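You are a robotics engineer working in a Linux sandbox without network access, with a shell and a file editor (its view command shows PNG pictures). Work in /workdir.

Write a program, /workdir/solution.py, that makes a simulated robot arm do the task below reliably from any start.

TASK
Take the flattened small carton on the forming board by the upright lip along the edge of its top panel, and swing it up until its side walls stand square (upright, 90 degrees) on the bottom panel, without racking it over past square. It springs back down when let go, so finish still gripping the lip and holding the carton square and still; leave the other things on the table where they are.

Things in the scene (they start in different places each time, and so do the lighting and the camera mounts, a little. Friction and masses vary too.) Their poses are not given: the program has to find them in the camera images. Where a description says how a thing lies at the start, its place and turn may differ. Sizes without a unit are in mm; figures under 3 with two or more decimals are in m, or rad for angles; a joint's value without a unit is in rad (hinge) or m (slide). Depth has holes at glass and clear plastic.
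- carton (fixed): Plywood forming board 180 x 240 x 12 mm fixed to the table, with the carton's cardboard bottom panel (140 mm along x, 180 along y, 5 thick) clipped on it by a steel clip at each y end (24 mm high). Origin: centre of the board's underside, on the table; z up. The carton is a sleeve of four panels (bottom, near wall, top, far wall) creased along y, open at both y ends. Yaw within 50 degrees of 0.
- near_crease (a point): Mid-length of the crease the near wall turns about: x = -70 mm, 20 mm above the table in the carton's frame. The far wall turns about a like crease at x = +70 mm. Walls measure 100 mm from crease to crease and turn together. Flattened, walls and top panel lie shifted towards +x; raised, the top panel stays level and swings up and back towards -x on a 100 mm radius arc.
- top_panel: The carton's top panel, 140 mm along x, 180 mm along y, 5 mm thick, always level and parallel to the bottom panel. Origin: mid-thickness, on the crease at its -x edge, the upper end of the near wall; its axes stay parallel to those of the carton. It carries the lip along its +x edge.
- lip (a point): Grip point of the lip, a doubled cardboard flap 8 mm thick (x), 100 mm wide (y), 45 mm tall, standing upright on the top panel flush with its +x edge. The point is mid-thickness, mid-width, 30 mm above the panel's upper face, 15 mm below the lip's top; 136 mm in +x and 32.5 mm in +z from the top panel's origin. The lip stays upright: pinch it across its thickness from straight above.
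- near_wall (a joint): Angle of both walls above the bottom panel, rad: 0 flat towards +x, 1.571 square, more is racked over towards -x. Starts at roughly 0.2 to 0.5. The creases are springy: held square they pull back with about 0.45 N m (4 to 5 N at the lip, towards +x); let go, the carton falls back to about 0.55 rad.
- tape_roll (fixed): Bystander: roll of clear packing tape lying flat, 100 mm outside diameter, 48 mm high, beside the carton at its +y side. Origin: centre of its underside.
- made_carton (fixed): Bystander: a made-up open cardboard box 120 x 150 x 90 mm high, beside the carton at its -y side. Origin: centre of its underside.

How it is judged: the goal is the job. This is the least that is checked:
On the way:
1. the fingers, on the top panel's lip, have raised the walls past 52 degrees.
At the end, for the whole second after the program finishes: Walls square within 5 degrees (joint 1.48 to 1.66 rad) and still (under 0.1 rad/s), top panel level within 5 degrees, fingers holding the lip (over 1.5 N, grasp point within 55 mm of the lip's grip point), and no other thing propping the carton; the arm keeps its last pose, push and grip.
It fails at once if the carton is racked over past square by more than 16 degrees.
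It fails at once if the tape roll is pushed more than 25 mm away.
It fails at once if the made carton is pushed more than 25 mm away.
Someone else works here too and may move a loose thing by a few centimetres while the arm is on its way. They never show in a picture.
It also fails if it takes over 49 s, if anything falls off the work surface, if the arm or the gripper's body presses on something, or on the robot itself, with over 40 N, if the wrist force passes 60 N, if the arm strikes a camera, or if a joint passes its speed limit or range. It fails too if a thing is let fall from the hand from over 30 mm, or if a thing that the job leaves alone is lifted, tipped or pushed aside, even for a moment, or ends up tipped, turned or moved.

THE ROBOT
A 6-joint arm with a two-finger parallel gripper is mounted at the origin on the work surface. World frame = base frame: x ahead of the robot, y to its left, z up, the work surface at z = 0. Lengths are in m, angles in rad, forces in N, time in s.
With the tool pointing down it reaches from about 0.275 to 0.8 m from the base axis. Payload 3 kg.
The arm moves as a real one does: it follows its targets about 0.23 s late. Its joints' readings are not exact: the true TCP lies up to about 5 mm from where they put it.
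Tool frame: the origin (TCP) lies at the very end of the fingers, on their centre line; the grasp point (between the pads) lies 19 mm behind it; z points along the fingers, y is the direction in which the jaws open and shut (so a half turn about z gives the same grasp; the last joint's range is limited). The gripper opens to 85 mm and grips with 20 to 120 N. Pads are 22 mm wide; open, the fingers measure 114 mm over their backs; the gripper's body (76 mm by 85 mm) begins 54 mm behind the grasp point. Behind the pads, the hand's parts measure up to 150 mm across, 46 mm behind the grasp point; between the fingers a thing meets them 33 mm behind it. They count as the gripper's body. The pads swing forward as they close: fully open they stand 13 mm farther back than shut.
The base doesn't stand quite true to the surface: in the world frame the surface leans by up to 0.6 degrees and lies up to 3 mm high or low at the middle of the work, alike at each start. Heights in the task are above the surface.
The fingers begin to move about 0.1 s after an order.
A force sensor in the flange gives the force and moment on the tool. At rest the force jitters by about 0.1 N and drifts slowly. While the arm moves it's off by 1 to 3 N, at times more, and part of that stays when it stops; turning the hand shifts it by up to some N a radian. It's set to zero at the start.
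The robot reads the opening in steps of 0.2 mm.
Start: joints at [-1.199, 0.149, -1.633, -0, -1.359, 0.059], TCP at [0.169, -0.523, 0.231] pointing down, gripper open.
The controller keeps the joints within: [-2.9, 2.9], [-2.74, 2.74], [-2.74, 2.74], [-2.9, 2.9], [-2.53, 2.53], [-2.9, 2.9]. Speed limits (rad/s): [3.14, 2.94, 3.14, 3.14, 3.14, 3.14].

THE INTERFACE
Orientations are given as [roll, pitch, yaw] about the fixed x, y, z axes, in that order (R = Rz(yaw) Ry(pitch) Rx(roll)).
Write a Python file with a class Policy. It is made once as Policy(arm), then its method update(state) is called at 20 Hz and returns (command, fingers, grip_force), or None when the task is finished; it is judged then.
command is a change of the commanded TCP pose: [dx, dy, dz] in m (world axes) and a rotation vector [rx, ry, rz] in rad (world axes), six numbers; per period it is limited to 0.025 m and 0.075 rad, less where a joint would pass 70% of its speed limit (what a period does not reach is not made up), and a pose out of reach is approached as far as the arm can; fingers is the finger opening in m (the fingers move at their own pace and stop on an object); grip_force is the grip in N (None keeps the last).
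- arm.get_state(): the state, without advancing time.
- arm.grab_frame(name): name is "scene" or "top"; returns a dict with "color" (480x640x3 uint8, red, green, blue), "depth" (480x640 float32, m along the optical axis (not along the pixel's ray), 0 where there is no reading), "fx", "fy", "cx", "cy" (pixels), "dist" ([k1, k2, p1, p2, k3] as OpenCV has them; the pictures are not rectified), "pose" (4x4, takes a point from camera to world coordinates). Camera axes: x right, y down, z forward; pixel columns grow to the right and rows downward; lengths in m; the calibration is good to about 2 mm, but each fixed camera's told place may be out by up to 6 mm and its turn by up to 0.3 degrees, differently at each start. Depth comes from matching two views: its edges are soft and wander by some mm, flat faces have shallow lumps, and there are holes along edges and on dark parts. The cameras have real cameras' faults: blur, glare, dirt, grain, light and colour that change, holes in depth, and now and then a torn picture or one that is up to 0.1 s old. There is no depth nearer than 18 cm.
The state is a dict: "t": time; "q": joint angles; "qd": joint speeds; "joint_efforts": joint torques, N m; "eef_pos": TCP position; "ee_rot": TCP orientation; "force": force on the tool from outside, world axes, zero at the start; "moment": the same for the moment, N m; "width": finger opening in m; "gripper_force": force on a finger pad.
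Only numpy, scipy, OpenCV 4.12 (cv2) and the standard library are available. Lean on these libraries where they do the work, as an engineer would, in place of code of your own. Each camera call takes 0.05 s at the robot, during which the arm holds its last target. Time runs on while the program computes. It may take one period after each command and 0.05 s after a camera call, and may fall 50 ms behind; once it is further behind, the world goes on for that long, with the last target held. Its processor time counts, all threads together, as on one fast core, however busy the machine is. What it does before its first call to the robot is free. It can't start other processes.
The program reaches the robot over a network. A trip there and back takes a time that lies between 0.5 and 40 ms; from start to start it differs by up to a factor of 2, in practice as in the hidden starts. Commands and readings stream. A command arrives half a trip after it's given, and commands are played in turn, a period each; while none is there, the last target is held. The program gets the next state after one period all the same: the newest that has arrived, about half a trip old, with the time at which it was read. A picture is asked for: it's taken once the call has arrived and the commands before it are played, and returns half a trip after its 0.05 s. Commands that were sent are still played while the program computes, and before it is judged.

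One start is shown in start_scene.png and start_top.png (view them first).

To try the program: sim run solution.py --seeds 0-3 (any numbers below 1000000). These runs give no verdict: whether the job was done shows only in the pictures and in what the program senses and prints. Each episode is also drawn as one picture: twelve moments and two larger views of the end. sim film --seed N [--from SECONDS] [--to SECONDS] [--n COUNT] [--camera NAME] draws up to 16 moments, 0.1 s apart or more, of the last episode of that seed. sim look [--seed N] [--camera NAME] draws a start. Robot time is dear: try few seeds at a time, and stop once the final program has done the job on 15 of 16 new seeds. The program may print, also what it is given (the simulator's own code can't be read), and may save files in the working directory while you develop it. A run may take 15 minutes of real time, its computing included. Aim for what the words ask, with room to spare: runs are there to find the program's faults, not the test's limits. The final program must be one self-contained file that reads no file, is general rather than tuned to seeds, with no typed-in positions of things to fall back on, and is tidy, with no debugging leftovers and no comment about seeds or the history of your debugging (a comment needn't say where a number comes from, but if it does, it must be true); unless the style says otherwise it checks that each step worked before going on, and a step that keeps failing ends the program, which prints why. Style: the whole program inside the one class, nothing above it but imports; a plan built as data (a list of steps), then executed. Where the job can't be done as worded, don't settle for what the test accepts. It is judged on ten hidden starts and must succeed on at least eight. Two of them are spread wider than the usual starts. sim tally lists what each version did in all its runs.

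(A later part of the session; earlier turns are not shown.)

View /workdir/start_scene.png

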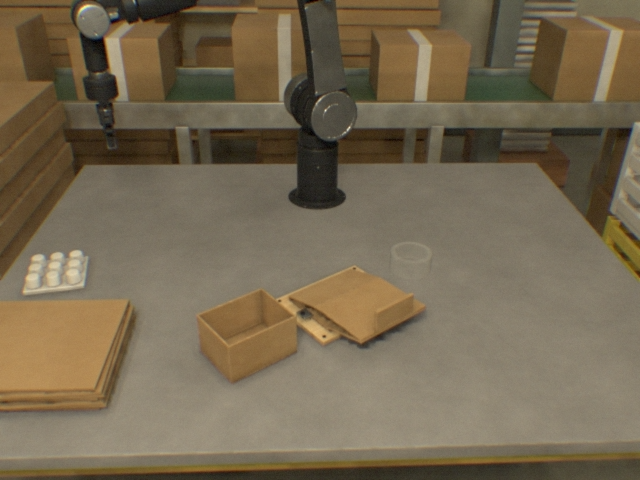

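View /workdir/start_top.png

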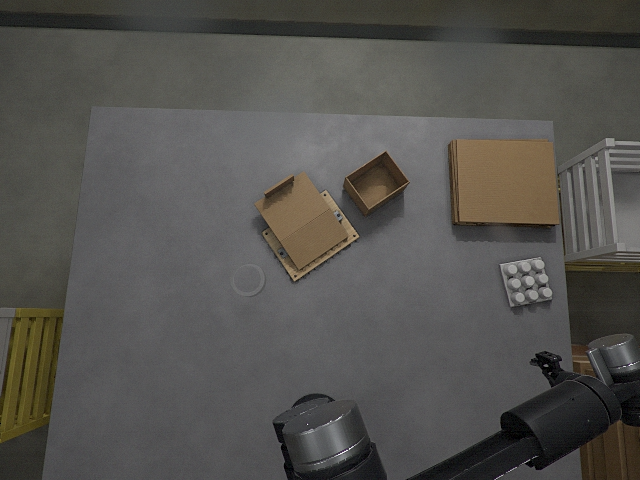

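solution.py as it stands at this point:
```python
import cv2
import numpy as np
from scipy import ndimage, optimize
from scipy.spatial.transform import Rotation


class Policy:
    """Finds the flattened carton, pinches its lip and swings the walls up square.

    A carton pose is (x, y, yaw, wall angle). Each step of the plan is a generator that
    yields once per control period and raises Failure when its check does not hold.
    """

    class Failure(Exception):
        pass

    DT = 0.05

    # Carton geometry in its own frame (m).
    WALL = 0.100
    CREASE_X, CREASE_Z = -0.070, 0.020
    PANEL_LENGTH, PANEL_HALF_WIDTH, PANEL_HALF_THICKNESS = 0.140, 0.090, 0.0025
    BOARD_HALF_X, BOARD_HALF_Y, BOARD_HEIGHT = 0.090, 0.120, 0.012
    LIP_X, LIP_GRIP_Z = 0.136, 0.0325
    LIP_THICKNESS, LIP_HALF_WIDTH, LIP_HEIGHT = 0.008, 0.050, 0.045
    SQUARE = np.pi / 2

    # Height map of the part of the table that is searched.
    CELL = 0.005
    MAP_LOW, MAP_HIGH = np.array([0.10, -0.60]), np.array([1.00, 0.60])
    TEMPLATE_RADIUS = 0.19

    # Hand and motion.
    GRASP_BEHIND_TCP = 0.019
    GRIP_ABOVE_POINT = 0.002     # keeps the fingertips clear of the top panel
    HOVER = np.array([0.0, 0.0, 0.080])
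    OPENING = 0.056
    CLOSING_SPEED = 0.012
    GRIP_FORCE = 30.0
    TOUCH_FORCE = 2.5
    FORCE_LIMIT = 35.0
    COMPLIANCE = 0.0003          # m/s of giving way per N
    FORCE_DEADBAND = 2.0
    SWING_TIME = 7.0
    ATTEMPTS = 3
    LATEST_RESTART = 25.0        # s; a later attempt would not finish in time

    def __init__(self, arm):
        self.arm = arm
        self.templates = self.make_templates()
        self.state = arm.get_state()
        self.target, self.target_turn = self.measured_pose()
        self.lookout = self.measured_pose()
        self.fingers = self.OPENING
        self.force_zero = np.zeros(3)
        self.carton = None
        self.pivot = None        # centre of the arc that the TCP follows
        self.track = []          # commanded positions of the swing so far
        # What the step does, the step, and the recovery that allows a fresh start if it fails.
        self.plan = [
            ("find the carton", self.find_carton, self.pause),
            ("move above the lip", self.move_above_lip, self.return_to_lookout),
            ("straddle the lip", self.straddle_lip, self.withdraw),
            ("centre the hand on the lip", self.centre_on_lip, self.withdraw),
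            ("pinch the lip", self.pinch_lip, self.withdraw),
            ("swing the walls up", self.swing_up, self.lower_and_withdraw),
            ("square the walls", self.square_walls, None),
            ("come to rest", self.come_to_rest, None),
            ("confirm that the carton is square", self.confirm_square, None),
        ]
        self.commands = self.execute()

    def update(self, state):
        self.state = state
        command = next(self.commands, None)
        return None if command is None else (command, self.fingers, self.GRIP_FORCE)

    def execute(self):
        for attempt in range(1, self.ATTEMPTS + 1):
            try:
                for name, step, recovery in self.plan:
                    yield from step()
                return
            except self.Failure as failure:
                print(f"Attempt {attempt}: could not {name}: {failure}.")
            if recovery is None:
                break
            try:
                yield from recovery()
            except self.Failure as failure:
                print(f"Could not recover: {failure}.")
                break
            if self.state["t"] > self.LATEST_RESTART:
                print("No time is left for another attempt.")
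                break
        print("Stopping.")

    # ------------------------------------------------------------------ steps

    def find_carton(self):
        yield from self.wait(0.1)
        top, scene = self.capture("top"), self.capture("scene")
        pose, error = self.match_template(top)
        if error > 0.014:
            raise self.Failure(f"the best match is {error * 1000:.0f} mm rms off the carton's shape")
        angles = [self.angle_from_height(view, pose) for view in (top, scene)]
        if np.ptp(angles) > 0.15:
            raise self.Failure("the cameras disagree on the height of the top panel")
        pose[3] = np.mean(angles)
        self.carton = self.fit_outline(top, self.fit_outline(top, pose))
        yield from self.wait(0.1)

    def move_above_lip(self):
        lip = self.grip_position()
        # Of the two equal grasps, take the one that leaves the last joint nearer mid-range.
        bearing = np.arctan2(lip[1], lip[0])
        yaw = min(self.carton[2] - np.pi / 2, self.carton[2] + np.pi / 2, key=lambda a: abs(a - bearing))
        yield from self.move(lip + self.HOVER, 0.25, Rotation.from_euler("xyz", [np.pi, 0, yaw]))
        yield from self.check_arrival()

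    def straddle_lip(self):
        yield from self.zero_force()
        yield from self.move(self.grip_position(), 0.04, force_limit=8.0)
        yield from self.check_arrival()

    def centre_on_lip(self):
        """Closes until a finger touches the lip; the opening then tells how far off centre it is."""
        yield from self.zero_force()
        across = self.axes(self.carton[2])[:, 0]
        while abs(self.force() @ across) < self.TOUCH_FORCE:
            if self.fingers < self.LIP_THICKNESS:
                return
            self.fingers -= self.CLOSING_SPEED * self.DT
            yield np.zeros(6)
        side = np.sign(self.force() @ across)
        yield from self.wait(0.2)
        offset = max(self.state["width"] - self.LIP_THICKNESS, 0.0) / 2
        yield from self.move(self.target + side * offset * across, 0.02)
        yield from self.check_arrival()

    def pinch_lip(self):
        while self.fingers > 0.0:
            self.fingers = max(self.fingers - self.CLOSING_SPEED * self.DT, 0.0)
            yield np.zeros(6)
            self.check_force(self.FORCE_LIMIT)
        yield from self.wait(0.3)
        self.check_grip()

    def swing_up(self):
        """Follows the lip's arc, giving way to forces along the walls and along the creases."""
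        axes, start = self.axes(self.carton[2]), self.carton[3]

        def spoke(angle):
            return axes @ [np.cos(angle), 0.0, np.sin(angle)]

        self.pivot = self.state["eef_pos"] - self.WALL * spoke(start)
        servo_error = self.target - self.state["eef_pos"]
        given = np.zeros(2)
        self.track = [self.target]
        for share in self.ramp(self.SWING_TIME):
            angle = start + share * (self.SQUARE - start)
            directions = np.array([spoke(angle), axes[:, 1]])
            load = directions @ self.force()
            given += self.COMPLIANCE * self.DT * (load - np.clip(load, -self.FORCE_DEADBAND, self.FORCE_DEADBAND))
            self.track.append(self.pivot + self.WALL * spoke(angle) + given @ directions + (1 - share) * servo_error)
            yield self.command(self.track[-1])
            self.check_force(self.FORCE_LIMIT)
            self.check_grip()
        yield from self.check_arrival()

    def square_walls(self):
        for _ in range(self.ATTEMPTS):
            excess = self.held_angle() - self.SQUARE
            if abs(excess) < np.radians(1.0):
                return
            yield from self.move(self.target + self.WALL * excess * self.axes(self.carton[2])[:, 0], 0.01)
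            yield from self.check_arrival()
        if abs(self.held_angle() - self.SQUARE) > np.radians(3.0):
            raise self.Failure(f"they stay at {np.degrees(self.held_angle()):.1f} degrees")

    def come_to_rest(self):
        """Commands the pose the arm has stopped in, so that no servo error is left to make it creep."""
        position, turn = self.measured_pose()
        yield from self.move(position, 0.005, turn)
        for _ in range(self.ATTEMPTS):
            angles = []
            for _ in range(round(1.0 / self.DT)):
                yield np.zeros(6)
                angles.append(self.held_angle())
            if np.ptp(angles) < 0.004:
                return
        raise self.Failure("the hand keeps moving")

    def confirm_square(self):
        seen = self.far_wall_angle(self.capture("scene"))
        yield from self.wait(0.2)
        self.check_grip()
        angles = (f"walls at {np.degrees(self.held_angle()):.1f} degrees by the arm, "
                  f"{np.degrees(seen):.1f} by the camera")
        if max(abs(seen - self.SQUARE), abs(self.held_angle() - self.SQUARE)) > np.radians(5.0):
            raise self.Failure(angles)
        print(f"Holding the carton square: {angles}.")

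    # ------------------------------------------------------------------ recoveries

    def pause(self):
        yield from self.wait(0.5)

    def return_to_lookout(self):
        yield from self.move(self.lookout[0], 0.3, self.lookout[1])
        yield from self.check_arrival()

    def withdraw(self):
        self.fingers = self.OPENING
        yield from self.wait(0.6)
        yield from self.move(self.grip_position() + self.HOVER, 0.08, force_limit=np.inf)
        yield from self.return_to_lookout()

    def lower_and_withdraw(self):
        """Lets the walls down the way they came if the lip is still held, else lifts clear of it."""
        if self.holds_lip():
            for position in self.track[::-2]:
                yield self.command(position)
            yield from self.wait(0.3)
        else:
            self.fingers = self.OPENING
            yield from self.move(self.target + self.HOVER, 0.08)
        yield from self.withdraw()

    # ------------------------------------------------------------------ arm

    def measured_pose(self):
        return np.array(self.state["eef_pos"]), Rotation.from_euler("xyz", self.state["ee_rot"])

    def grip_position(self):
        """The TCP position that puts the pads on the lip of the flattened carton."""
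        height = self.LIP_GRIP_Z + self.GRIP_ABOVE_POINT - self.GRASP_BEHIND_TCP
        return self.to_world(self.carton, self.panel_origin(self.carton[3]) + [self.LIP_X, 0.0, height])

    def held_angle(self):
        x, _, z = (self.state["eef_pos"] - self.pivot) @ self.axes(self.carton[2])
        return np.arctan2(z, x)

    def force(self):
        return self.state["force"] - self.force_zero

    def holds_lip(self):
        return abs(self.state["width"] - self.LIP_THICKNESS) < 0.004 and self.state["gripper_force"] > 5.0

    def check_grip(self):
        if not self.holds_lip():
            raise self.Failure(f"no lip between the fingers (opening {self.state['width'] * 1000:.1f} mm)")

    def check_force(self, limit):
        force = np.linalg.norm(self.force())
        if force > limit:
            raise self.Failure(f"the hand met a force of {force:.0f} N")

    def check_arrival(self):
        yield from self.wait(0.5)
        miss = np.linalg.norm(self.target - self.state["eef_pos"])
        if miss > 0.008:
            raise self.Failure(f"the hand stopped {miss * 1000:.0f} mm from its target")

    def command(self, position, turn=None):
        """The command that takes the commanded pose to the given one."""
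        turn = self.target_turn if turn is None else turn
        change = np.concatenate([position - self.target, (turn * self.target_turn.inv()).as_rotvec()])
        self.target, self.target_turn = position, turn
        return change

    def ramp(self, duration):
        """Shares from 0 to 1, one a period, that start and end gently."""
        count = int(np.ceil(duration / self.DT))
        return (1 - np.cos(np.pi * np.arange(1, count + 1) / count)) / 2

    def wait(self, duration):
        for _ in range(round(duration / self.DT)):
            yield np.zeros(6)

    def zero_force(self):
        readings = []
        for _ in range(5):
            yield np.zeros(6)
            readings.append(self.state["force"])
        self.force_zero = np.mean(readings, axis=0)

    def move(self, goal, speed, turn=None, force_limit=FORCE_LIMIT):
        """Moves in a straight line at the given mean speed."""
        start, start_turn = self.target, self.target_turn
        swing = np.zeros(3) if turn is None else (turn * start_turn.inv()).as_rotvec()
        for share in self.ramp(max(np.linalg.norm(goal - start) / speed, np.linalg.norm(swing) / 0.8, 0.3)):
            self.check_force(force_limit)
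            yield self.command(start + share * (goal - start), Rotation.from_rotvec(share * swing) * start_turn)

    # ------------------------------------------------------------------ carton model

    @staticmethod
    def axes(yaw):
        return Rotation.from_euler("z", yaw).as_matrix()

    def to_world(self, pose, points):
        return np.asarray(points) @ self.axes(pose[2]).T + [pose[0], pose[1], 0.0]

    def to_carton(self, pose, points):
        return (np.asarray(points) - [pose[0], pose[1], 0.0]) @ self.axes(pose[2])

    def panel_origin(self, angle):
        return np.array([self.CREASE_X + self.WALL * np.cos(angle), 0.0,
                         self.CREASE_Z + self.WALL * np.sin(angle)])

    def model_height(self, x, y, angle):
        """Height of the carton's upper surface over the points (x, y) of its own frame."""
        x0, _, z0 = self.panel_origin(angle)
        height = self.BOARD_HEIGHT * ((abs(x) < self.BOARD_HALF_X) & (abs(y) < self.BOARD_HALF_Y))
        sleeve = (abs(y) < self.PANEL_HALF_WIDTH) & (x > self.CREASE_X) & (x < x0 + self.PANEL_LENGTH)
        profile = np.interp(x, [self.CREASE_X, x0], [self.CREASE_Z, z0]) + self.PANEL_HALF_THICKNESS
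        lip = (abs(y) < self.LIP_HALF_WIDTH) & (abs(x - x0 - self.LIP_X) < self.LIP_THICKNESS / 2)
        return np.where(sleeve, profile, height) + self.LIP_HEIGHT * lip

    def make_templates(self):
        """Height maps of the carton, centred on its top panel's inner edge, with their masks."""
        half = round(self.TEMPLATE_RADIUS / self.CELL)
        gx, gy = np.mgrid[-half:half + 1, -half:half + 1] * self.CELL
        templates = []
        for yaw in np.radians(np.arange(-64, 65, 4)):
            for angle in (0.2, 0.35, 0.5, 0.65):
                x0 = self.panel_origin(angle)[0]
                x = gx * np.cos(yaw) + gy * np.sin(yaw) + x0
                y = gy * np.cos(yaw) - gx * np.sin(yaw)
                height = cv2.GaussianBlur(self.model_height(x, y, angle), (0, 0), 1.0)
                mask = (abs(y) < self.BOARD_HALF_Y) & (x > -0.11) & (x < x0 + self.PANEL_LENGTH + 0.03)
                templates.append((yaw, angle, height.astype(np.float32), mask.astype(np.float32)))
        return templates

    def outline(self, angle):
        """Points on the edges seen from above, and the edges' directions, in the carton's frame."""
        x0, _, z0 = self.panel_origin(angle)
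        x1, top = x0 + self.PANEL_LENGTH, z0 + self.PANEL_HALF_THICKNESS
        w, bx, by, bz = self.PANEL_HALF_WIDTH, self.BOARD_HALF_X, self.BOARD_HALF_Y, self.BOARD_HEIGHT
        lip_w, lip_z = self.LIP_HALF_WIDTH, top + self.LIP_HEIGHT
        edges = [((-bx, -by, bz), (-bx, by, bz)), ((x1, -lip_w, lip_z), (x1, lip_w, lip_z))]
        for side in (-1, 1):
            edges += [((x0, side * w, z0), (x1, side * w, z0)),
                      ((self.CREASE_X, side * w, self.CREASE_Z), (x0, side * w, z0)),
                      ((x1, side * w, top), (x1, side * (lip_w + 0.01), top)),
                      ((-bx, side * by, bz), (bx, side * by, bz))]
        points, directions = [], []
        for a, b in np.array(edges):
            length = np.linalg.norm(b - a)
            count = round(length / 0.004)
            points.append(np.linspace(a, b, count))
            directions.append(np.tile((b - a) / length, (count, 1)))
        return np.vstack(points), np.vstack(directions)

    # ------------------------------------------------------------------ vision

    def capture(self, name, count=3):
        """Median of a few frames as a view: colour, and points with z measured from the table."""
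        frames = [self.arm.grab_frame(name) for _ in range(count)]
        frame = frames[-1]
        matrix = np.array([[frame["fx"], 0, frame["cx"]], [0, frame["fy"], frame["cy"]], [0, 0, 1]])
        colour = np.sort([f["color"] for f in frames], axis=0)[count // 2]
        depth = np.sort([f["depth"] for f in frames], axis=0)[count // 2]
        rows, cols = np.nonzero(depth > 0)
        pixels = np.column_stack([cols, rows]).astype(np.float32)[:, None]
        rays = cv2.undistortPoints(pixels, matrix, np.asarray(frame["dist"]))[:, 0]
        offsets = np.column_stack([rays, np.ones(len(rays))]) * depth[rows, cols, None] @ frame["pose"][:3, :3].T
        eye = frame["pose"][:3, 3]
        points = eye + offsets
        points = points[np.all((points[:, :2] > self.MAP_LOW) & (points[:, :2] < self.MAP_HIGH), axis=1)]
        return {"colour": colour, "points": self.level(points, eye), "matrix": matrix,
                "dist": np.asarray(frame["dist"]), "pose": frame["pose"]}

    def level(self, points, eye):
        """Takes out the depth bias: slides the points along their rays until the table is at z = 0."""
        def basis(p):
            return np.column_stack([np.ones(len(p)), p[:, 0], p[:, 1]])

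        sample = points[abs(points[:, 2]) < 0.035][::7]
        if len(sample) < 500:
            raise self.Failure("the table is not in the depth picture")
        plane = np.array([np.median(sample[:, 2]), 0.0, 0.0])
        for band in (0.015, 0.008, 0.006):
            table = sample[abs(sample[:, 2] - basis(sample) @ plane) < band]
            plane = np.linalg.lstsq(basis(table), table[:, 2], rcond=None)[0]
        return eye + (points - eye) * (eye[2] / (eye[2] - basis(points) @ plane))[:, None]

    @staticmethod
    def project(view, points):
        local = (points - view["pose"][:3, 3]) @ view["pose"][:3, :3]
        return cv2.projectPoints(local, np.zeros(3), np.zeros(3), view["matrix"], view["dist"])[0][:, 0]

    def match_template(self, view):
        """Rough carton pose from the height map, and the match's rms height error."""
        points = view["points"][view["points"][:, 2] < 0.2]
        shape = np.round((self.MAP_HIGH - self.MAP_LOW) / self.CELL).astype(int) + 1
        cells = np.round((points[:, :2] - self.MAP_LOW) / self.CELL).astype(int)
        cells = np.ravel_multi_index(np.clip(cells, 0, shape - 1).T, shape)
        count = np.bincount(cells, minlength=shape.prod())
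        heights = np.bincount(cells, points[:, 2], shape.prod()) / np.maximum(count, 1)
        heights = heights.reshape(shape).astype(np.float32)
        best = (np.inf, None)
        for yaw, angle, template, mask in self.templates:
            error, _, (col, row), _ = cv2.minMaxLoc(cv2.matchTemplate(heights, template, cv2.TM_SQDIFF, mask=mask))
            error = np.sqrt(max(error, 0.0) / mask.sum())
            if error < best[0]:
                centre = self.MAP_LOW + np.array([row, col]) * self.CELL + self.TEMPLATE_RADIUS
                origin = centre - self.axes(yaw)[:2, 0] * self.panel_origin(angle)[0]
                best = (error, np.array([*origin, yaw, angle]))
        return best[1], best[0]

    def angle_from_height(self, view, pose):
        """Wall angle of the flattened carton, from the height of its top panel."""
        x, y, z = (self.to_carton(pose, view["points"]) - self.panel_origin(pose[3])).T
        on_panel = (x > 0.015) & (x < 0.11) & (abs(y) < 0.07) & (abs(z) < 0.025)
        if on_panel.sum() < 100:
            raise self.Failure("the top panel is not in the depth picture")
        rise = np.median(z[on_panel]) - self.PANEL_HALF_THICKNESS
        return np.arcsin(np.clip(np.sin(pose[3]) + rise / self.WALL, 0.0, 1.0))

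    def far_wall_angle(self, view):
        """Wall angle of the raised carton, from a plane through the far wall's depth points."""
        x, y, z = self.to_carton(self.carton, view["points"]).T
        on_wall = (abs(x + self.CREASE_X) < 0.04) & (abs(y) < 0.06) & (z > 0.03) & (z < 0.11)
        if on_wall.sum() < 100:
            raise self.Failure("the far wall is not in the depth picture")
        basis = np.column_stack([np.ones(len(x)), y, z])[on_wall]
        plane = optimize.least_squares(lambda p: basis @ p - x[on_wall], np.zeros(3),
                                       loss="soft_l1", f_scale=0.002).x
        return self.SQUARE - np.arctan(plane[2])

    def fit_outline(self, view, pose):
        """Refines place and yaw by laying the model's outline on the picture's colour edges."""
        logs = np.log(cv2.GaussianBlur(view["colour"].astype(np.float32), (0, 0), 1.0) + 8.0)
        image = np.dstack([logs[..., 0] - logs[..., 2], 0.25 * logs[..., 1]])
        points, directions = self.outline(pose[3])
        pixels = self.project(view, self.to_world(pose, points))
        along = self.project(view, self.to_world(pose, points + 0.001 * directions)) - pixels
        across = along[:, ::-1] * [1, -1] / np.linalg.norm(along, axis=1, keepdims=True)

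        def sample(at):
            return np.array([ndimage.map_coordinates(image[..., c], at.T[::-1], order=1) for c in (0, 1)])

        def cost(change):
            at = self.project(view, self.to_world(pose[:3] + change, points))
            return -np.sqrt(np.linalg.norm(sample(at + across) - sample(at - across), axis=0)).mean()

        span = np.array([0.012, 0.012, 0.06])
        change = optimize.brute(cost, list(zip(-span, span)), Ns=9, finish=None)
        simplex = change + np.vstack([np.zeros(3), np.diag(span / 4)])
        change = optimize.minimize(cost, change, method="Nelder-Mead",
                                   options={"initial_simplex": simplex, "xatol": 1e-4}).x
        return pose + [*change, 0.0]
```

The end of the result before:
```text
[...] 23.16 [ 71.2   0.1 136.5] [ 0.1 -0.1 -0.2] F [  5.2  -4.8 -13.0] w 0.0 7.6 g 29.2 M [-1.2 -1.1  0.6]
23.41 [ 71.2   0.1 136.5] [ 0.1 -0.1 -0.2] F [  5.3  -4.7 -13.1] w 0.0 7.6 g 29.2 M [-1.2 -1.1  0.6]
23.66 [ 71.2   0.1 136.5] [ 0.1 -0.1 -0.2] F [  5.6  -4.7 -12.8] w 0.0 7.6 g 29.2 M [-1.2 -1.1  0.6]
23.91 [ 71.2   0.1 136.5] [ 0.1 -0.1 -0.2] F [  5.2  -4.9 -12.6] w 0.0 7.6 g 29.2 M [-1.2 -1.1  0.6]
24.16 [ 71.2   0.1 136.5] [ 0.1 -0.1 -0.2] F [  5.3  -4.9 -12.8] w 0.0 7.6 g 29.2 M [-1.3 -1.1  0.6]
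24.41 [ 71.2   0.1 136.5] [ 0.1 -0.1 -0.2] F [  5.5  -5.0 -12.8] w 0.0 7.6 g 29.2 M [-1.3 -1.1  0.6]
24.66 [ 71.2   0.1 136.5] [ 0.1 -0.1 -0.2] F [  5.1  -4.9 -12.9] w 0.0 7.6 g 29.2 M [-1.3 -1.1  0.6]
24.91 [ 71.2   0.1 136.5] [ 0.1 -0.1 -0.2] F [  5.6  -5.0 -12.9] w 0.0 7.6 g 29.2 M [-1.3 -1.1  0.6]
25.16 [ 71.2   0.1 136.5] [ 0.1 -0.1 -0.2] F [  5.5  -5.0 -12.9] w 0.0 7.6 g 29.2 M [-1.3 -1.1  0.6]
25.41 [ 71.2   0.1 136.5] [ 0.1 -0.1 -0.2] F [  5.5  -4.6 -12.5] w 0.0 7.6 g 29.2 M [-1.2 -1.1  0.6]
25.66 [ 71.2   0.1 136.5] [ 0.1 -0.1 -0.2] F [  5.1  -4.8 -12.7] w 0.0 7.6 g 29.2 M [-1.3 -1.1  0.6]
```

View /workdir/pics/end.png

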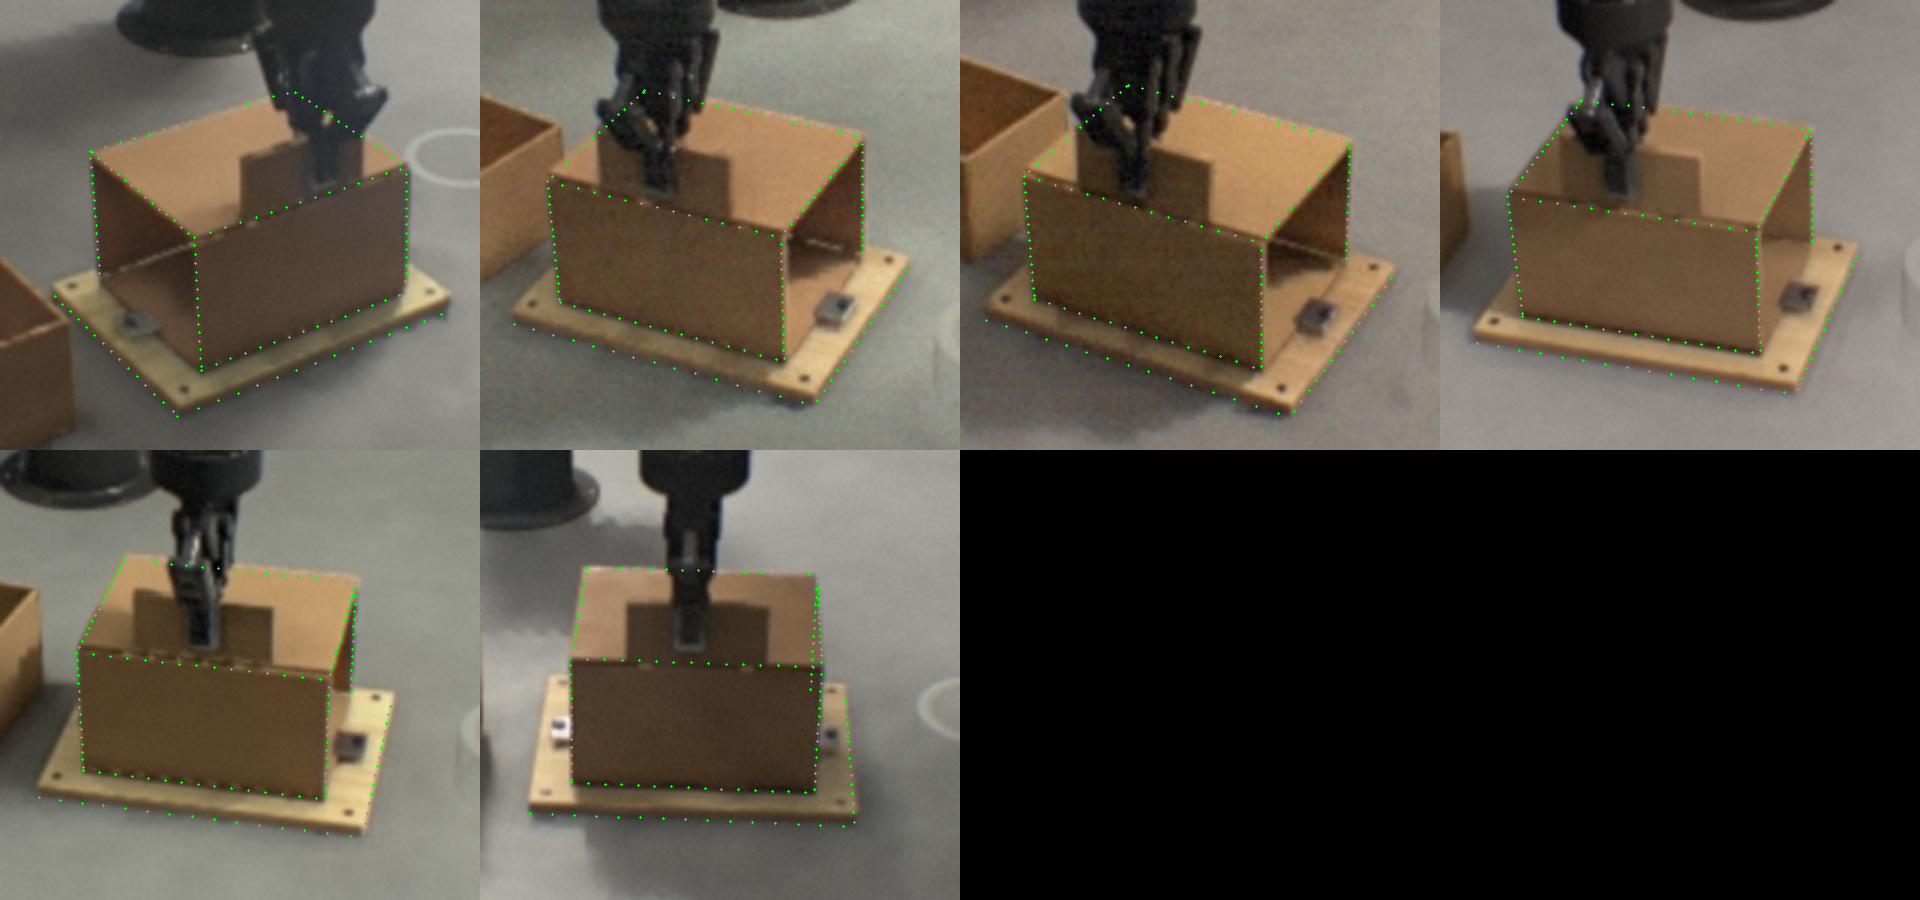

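```bash
cd /workdir; cat > edge2.py <<'E'
import sys,pickle,numpy as np,cv2
from scipy import ndimage,optimize
from solution import Policy
class A:
    def grab_frame(s,n): return s.fr[n].pop(0)
    def get_state(s): return dict(eef_pos=[0,0,0],ee_rot=[0,0,0])
a=A(); p=Policy(a); ims=[]
def model(th):
    x0,_,z0=p.panel_origin(th); x1=x0+.14; h=.0025
    return np.vstack([np.linspace((x1,s*.088,z0+h),(x1,s*.058,z0+h),15) for s in(-1,1)]+[np.linspace((x1,-.05,z0+h+.045),(x1,.05,z0+h+.045),40)])
for n in sys.argv[1:]:
    d=pickle.load(open(n,'rb')); out=[]
    for sl,th in((np.s_[:3],d['carton'][3]),(np.s_[-3:],np.pi/2)):
        a.fr={'top':[f for t,m,f in d['fr'] if m=='top'][sl]}
        V=p.capture('top'); k=d['carton'].copy()
        lg=np.log(cv2.GaussianBlur(V['colour'].astype('f4'),(0,0),.7)+8); I=lg[...,0]-lg[...,2]
        dx=np.arange(-.016,.0161,.0005)
        prof=np.array([ndimage.map_coordinates(I,p.project(V,p.to_world(k,model(th)+[e,0,0])).T[::-1],order=1) for e in dx])
        c=prof[:6].mean(0)-prof[-6:].mean(0); ok=c>.6*max(np.sort(c)[-4],.2)
        g=-np.gradient(prof,axis=0); g=ndimage.gaussian_filter1d(g,3,axis=0)
        out.append([(round(dx[g[:,m].mean(1).argmax()]*1e3,1),int(m.sum())) if m.sum() else None for m in(ok&(np.arange(70)<30),ok&(np.arange(70)>=30))])
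    print(n[-10:],[[x and (float(x[0]),x[1]) for x in o] for o in out])
    px=p.project(V,p.to_world(k,model(th))); c=px.mean(0).astype(int)+[0,20]
    im=cv2.resize(V['colour'][c[1]-48:c[1]+48,c[0]-48:c[0]+48,::-1],None,fx=5,fy=5,interpolation=cv2.INTER_CUBIC)
    for u in ((px-c+[48,48]+.5)*5-.5)[::2]: cv2.circle(im,tuple(np.round(u).astype(int)),1,(0,255,0),-1)
    ims.append(im)
while len(ims)%4: ims.append(ims[0]*0)
cv2.imwrite('pics/end.png',np.vstack([np.hstack(ims[i:i+4]) for i in range(0,len(ims),4)]))
E
python3 edge2.py old/r* data/r*
```

View /workdir/pics/end.png

```text
979480.pkl [[(2.0, 30), (1.0, 40)], [(1.5, 15), (-2.0, 13)]]
979956.pkl [[(2.5, 30), (2.5, 40)], [(3.5, 15), (0.5, 12)]]
125977.pkl [[(2.0, 30), (1.5, 40)], [(7.0, 15), (2.5, 7)]]
126527.pkl [[(1.5, 27), (1.5, 38)], [(3.5, 15), (1.5, 7)]]
127143.pkl [[(2.5, 27), (2.0, 40)], [(3.0, 15), (0.0, 16)]]
127862.pkl [[(1.0, 30), (1.0, 40)], [(6.0, 15), (3.0, 13)]]
```

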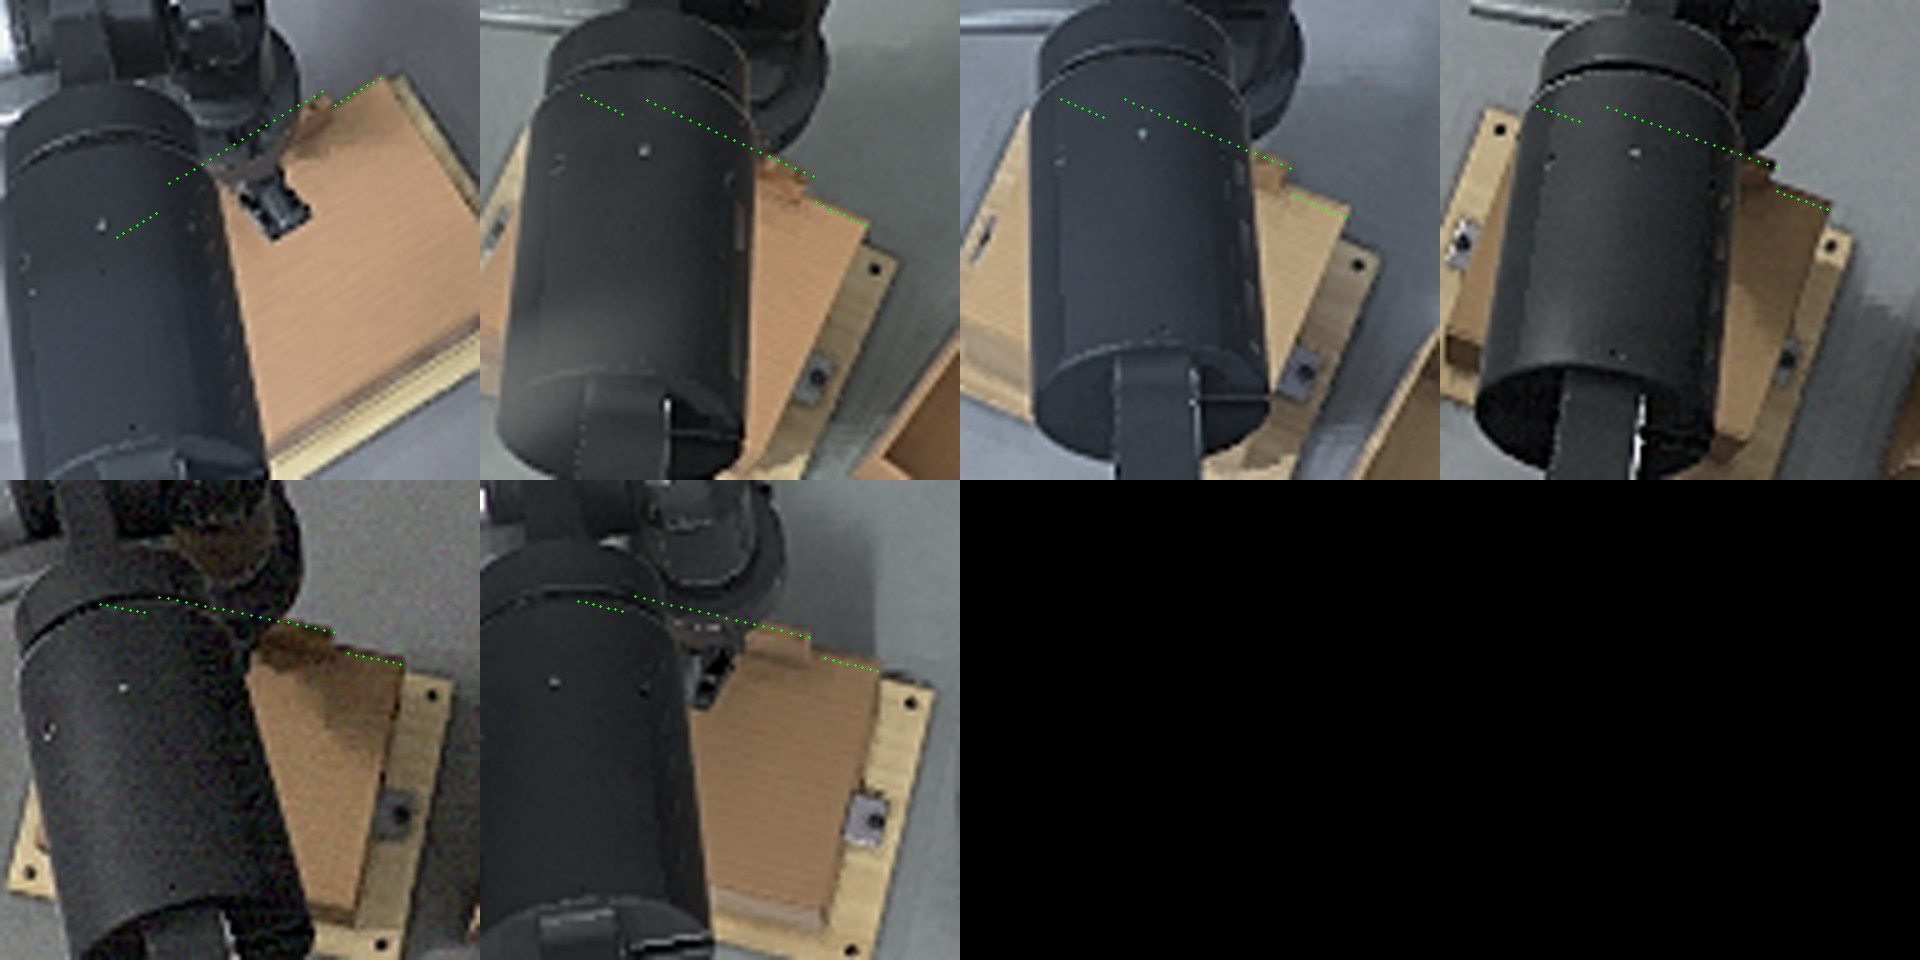

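```bash
cd /workdir; python3 - <<'E'
s=open('solution.py').read()
def rep(a,b):
    global s
    assert s.count(a)==1,a
    s=s.replace(a,b)
rep('''        while self.fingers > 0.0:
            self.fingers = max(self.fingers - self.CLOSING_SPEED * self.DT, 0.0)
            yield np.zeros(6)
''','''        """Closes fully, giving way only to pushes larger than those that joint friction leaves."""
        across = self.axes(self.carton[2])[:, 0]
        while self.fingers > 0.0:
            self.fingers = max(self.fingers - self.CLOSING_SPEED * self.DT, 0.0)
            yield self.command(self.target + self.give_way(self.force() @ across, 6.0) * across)
''')
rep('''            load = directions @ self.force()
            given += self.COMPLIANCE * self.DT * (load - np.clip(load, -self.FORCE_DEADBAND, self.FORCE_DEADBAND))
''','''            given += self.give_way(directions @ self.force(), 2.0)
''')
rep("    FORCE_DEADBAND = 2.0\n","")
rep('''    def holds_lip(self):''','''    def give_way(self, load, deadband):
        """How far to move in one period under the part of a load that exceeds the deadband."""
        return self.COMPLIANCE * self.DT * (load - np.clip(load, -deadband, deadband))

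    def holds_lip(self):''')
rep("LATEST_RESTART = 25.0","LATEST_RESTART = 22.0")
rep('''    def confirm_square(self):
''','''    def confirm_square(self):
        """The arm gives the angle closely; the camera, coarsely, shows that the walls came along."""
''')
rep('''        if max(abs(seen - self.SQUARE), abs(self.held_angle() - self.SQUARE)) > np.radians(5.0):''',
'''        if abs(self.held_angle() - self.SQUARE) > np.radians(3.0) or abs(seen - self.SQUARE) > np.radians(8.0):''')
open('solution.py','w').write(s)
E
for k in 0.05 0.030; do cat solution.py > fault$k.py; cat >> fault$k.py <<E

Base=Policy
class Policy(Base):
    n=0
    def find_carton(s):
        yield from super().find_carton()
        if s.n==0: s.carton[:2]+=$k*s.axes(s.carton[2])[:2,0]
        s.n+=1
E
done
cat solution.py > faults.py; cat >> faults.py <<E

Base=Policy
class Policy(Base):
    n=0
    def check_grip(s):
        if s.n==0 and len(s.track)>45: s.n=1; raise s.Failure('injected')
        super().check_grip()
E
sim run fault0.05.py --seeds 6; sim run fault0.030.py --seeds 7; sim run faults.py --seeds 8
```

```text
seed 6: ran (42.71 s, 1.29 s of it while the program computed)
  peaks (forces smoothed over 0.04 s; joint_speed as a share of its limit): {'wrist_N': 21.27, 'joint_speed': 0.22}
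  printed:
    Attempt 1: could not pinch the lip: no lip between the fingers (opening 0.0 mm).
    Holding the carton square: walls at 90.3 degrees by the arm, 88.5 by the camera.
seed 6 drawn, picture: /workdir/pics/film_15_6.png
1 run
seed 7: ran (26.03 s, 0.78 s of it while the program computed)
  peaks (forces smoothed over 0.04 s; joint_speed as a share of its limit): {'wrist_N': 9.16, 'joint_speed': 0.26}
  printed:
    Holding the carton square: walls at 90.2 degrees by the arm, 88.2 by the camera.
seed 7 drawn, picture: /workdir/pics/film_16_7.png
1 run
seed 8: ran (24.41 s, 0.64 s of it while the program computed)
  peaks (forces smoothed over 0.04 s; joint_speed as a share of its limit): {'wrist_N': 17.76, 'joint_speed': 0.35}
  printed:
    Attempt 1: could not swing the walls up: injected.
    No time is left for another attempt.
    Stopping.
seed 8 drawn, picture: /workdir/pics/film_17_8.png
1 run
```

View /workdir/pics/film_17_8.png

```bash
cd /workdir; sim run solution.py --seeds 100-107
```

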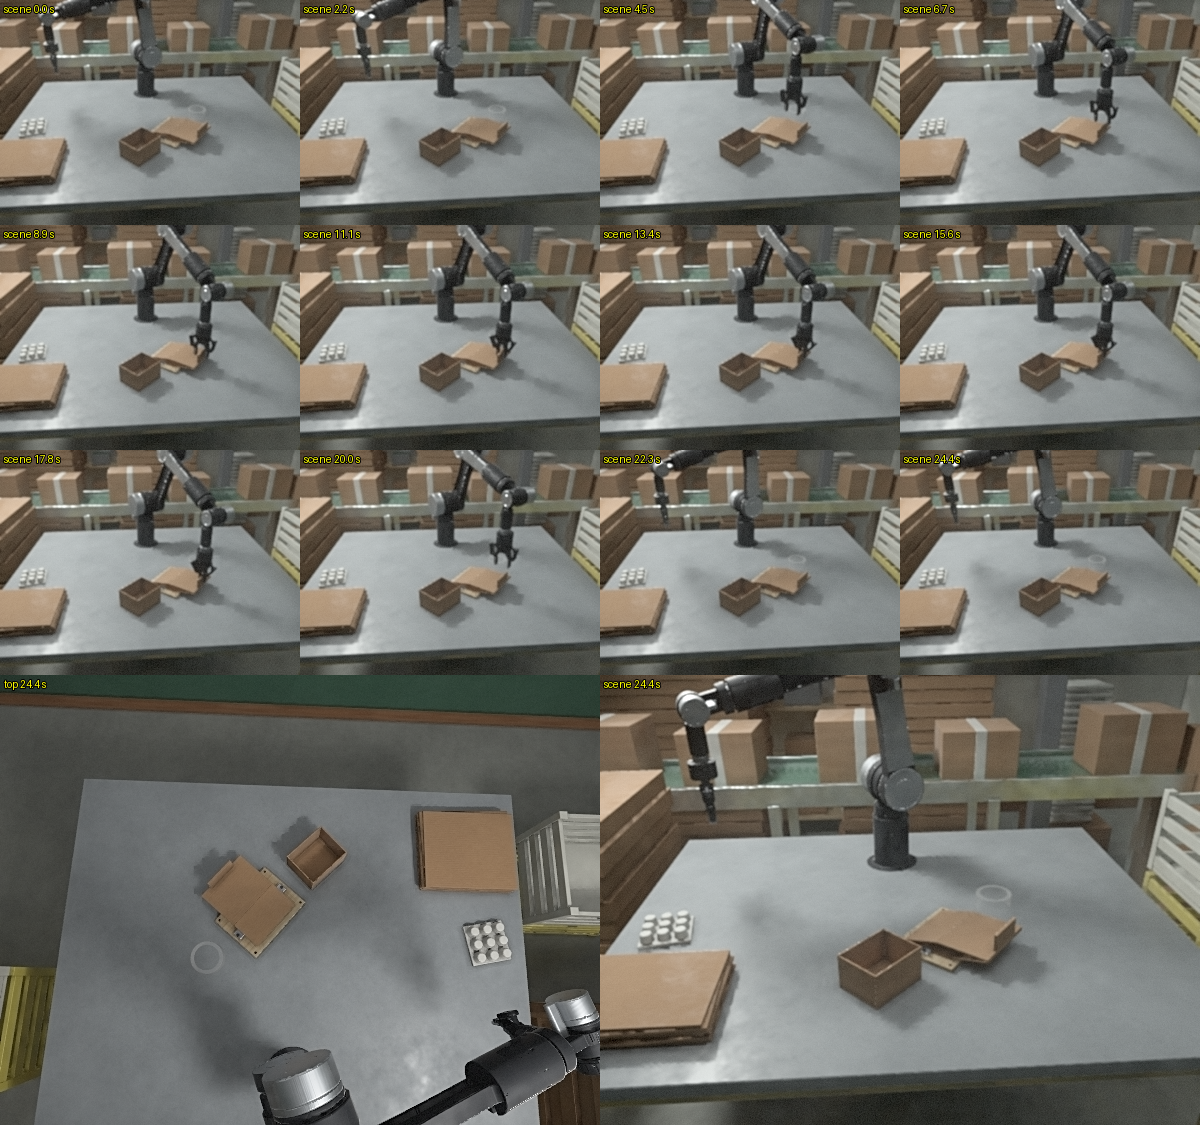

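```text
seed 100: ran (24.66 s, 0.77 s of it while the program computed)
  peaks (forces smoothed over 0.04 s; joint_speed as a share of its limit): {'wrist_N': 18.07, 'joint_speed': 0.22}
  printed:
    Holding the carton square: walls at 89.8 degrees by the arm, 88.3 by the camera.
seed 101: ran (24.92 s, 0.72 s of it while the program computed)
  peaks (forces smoothed over 0.04 s; joint_speed as a share of its limit): {'wrist_N': 17.5, 'joint_speed': 0.23}
  printed:
    Holding the carton square: walls at 90.4 degrees by the arm, 88.8 by the camera.
seed 102: ran (25.22 s, 0.77 s of it while the program computed)
  peaks (forces smoothed over 0.04 s; joint_speed as a share of its limit): {'wrist_N': 8.72, 'joint_speed': 0.22}
  printed:
    Holding the carton square: walls at 90.5 degrees by the arm, 88.7 by the camera.
seed 103: ran (24.55 s, 0.71 s of it while the program computed)
  peaks (forces smoothed over 0.04 s; joint_speed as a share of its limit): {'wrist_N': 16.88, 'joint_speed': 0.26}
  printed:
    Holding the carton square: walls at 89.0 degrees by the arm, 88.4 by the camera.
seed 104: ran (24.88 s, 0.78 s of it while the program computed)
  peaks (forces smoothed over 0.04 s; joint_speed as a share of its limit): {'wrist_N': 16.18, 'joint_speed': 0.24}
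  printed:
    Holding the carton square: walls at 89.9 degrees by the arm, 88.3 by the camera.
seed 105: ran (24.89 s, 0.63 s of it while the program computed)
  peaks (forces smoothed over 0.04 s; joint_speed as a share of its limit): {'wrist_N': 9.65, 'joint_speed': 0.23}
  printed:
    Holding the carton square: walls at 90.3 degrees by the arm, 90.1 by the camera.
seed 106: ran (24.61 s, 0.72 s of it while the program computed)
  peaks (forces smoothed over 0.04 s; joint_speed as a share of its limit): {'wrist_N': 17.43, 'joint_speed': 0.21}
  printed:
    Holding the carton square: walls at 89.6 degrees by the arm, 87.6 by the camera.
seed 107: ran (24.5 s, 0.76 s of it while the program computed)
  peaks (forces smoothed over 0.04 s; joint_speed as a share of its limit): {'wrist_N': 21.16, 'joint_speed': 0.24}
  printed:
    Holding the carton square: walls at 90.3 degrees by the arm, 91.1 by the camera.
seed 100 drawn, picture: /workdir/pics/film_25_100.png
seed 101 drawn, picture: /workdir/pics/film_25_101.png
seed 102 drawn, picture: /workdir/pics/film_25_102.png
seed 103 drawn, picture: /workdir/pics/film_25_103.png
seed 104 drawn, picture: /workdir/pics/film_25_104.png
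seed 105 drawn, picture: /workdir/pics/film_25_105.png
seed 106 drawn, picture: /workdir/pics/film_25_106.png
seed 107 drawn, picture: /workdir/pics/film_25_107.png
8 run
```

```bash
cd /workdir; sim run solution.py --seeds 108-115 | grep -v drawn; python3 - <<'E'
import cv2,glob,numpy as np
I=[cv2.imread(glob.glob(f'pics/film_*_{s}.png')[0])[760:1060,700:1100] for s in range(100,116)]
cv2.imwrite('pics/ends.png',np.vstack([np.hstack(I[i:i+4]) for i in range(0,16,4)]))
E
sim tally; sed -n 1,30p solution.py
```

View /workdir/pics/ends.png

```text
seed 108: ran (24.91 s, 0.71 s of it while the program computed)
  peaks (forces smoothed over 0.04 s; joint_speed as a share of its limit): {'wrist_N': 17.65, 'joint_speed': 0.23}
  printed:
    Holding the carton square: walls at 90.2 degrees by the arm, 88.4 by the camera.
seed 109: ran (24.81 s, 0.71 s of it while the program computed)
  peaks (forces smoothed over 0.04 s; joint_speed as a share of its limit): {'wrist_N': 22.57, 'joint_speed': 0.24}
  printed:
    Holding the carton square: walls at 90.5 degrees by the arm, 87.4 by the camera.
seed 110: ran (25.49 s, 0.72 s of it while the program computed)
  peaks (forces smoothed over 0.04 s; joint_speed as a share of its limit): {'wrist_N': 18.3, 'joint_speed': 0.25}
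  printed:
    Holding the carton square: walls at 90.5 degrees by the arm, 91.9 by the camera.
seed 111: ran (25.77 s, 0.72 s of it while the program computed)
  peaks (forces smoothed over 0.04 s; joint_speed as a share of its limit): {'wrist_N': 19.45, 'joint_speed': 0.27}
  printed:
    Holding the carton square: walls at 90.4 degrees by the arm, 88.5 by the camera.
seed 112: ran (23.98 s, 0.67 s of it while the program computed)
  peaks (forces smoothed over 0.04 s; joint_speed as a share of its limit): {'wrist_N': 23.44, 'joint_speed': 0.22}
  printed:
    Holding the carton square: walls at 89.7 degrees by the arm, 90.4 by the camera.
seed 113: ran (24.69 s, 0.62 s of it while the program computed)
  peaks (forces smoothed over 0.04 s; joint_speed as a share of its limit): {'wrist_N': 16.04, 'joint_speed': 0.26}
  printed:
    Holding the carton square: walls at 89.5 degrees by the arm, 89.6 by the camera.
seed 114: ran (24.97 s, 0.69 s of it while the program computed)
  peaks (forces smoothed over 0.04 s; joint_speed as a share of its limit): {'wrist_N': 21.08, 'joint_speed': 0.25}
  printed:
    Holding the carton square: walls at 89.3 degrees by the arm, 90.0 by the camera.
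seed 115: ran (26.7 s, 0.71 s of it while the program computed)
  peaks (forces smoothed over 0.04 s; joint_speed as a share of its limit): {'wrist_N': 20.1, 'joint_speed': 0.28}
  printed:
    Holding the carton square: walls at 90.2 degrees by the arm, 88.3 by the camera.
8 run
version 1, cap.py: 8 runs, on seeds 0-7; peak wrist force 0 N, highest fall 0 mm
version 2, dbg.py: 2 runs, on seeds 0-1; peak wrist force 14 N, highest fall 0 mm
version 3, dbg.py: 4 runs, on seeds 2-5; peak wrist force 20 N, highest fall 0 mm
version 4, fault0.05.py: 1 runs, on seeds 6; peak wrist force 21 N, highest fall 0 mm
version 5, fault0.030.py: 1 runs, on seeds 7; peak wrist force 9 N, highest fall 0 mm
version 6, faults.py: 1 runs, on seeds 8; peak wrist force 18 N, highest fall 0 mm
version 7, solution.py as it stands: 16 runs, on seeds 100-115; peak wrist force 23 N, highest fall 0 mm
import cv2
import numpy as np
from scipy import ndimage, optimize
from scipy.spatial.transform import Rotation


class Policy:
    """Finds the flattened carton, pinches its lip and swings the walls up square.

    A carton pose is (x, y, yaw, wall angle). Each step of the plan is a generator that
    yields once per control period and raises Failure when its check does not hold.
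    """

    class Failure(Exception):
        pass

    DT = 0.05

    # Carton geometry in its own frame (m).
    WALL = 0.100
    CREASE_X, CREASE_Z = -0.070, 0.020
    PANEL_LENGTH, PANEL_HALF_WIDTH, PANEL_HALF_THICKNESS = 0.140, 0.090, 0.0025
    BOARD_HALF_X, BOARD_HALF_Y, BOARD_HEIGHT = 0.090, 0.120, 0.012
    LIP_X, LIP_GRIP_Z = 0.136, 0.0325
    LIP_THICKNESS, LIP_HALF_WIDTH, LIP_HEIGHT = 0.008, 0.050, 0.045
    SQUARE = np.pi / 2

    # Height map of the part of the table that is searched.
    CELL = 0.005
    MAP_LOW, MAP_HIGH = np.array([0.10, -0.60]), np.array([1.00, 0.60])
```

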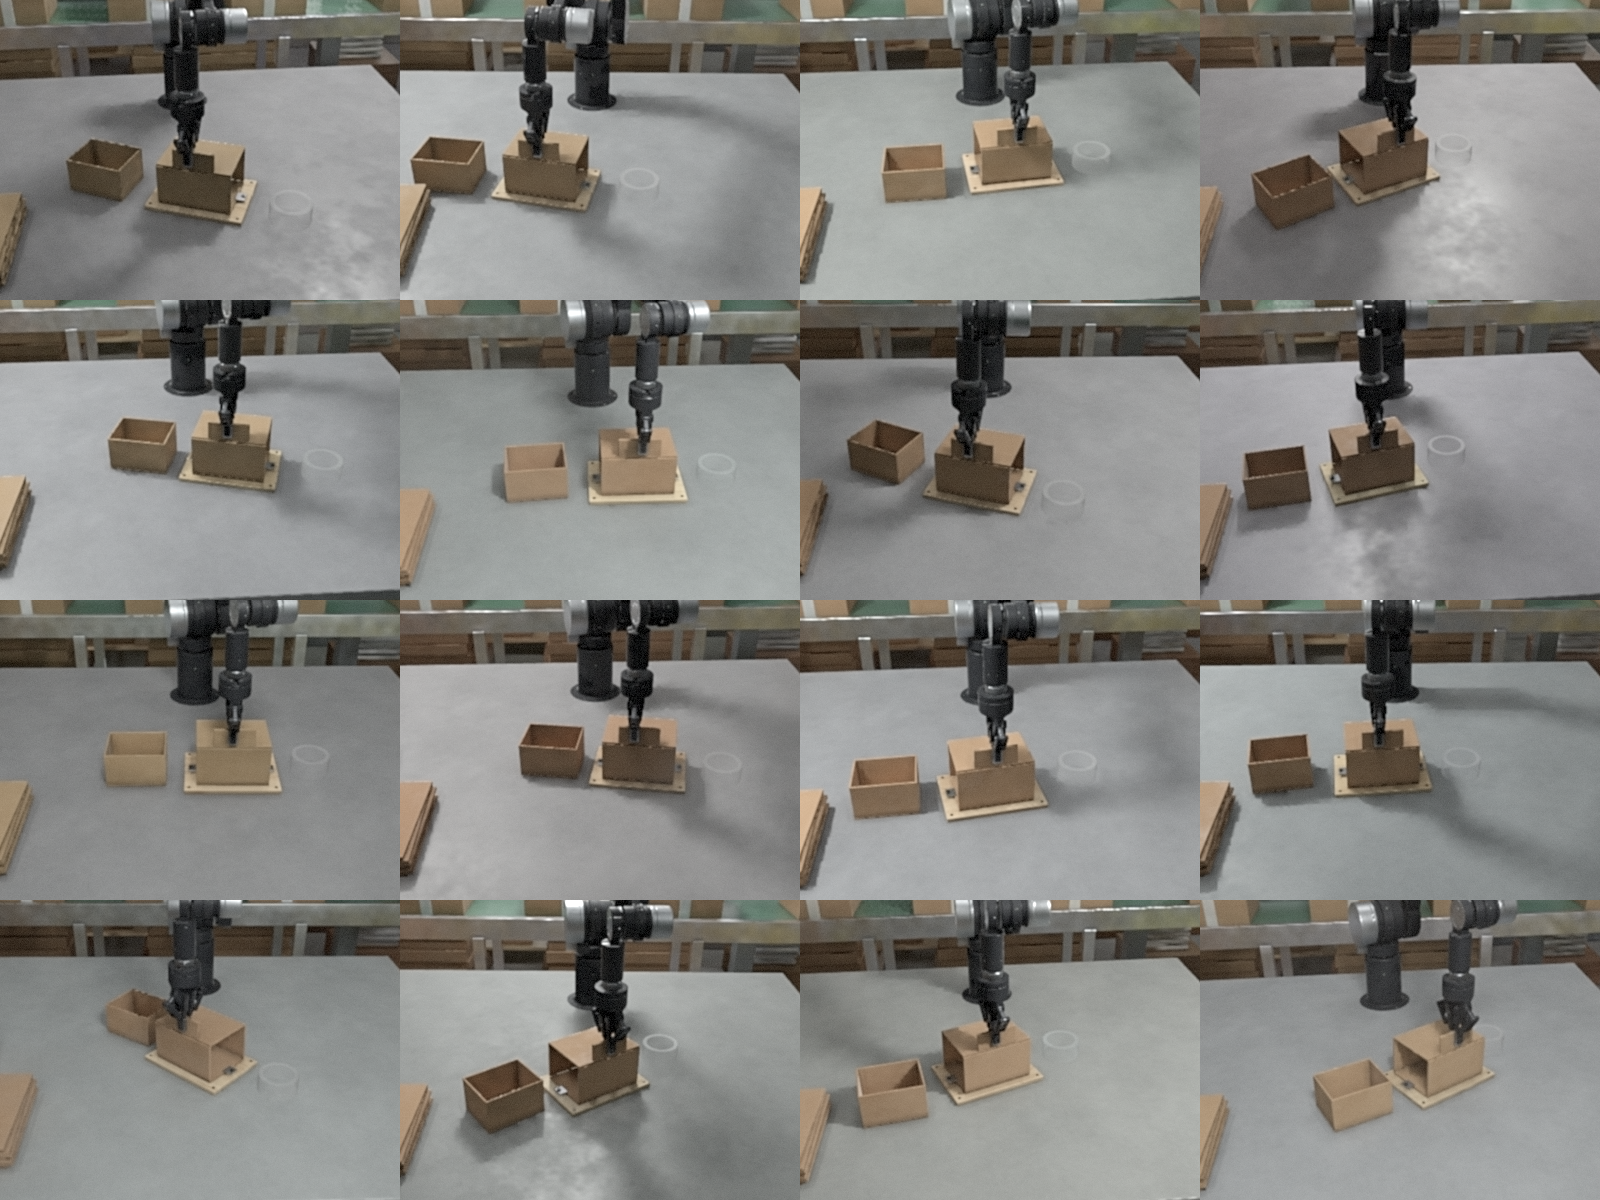

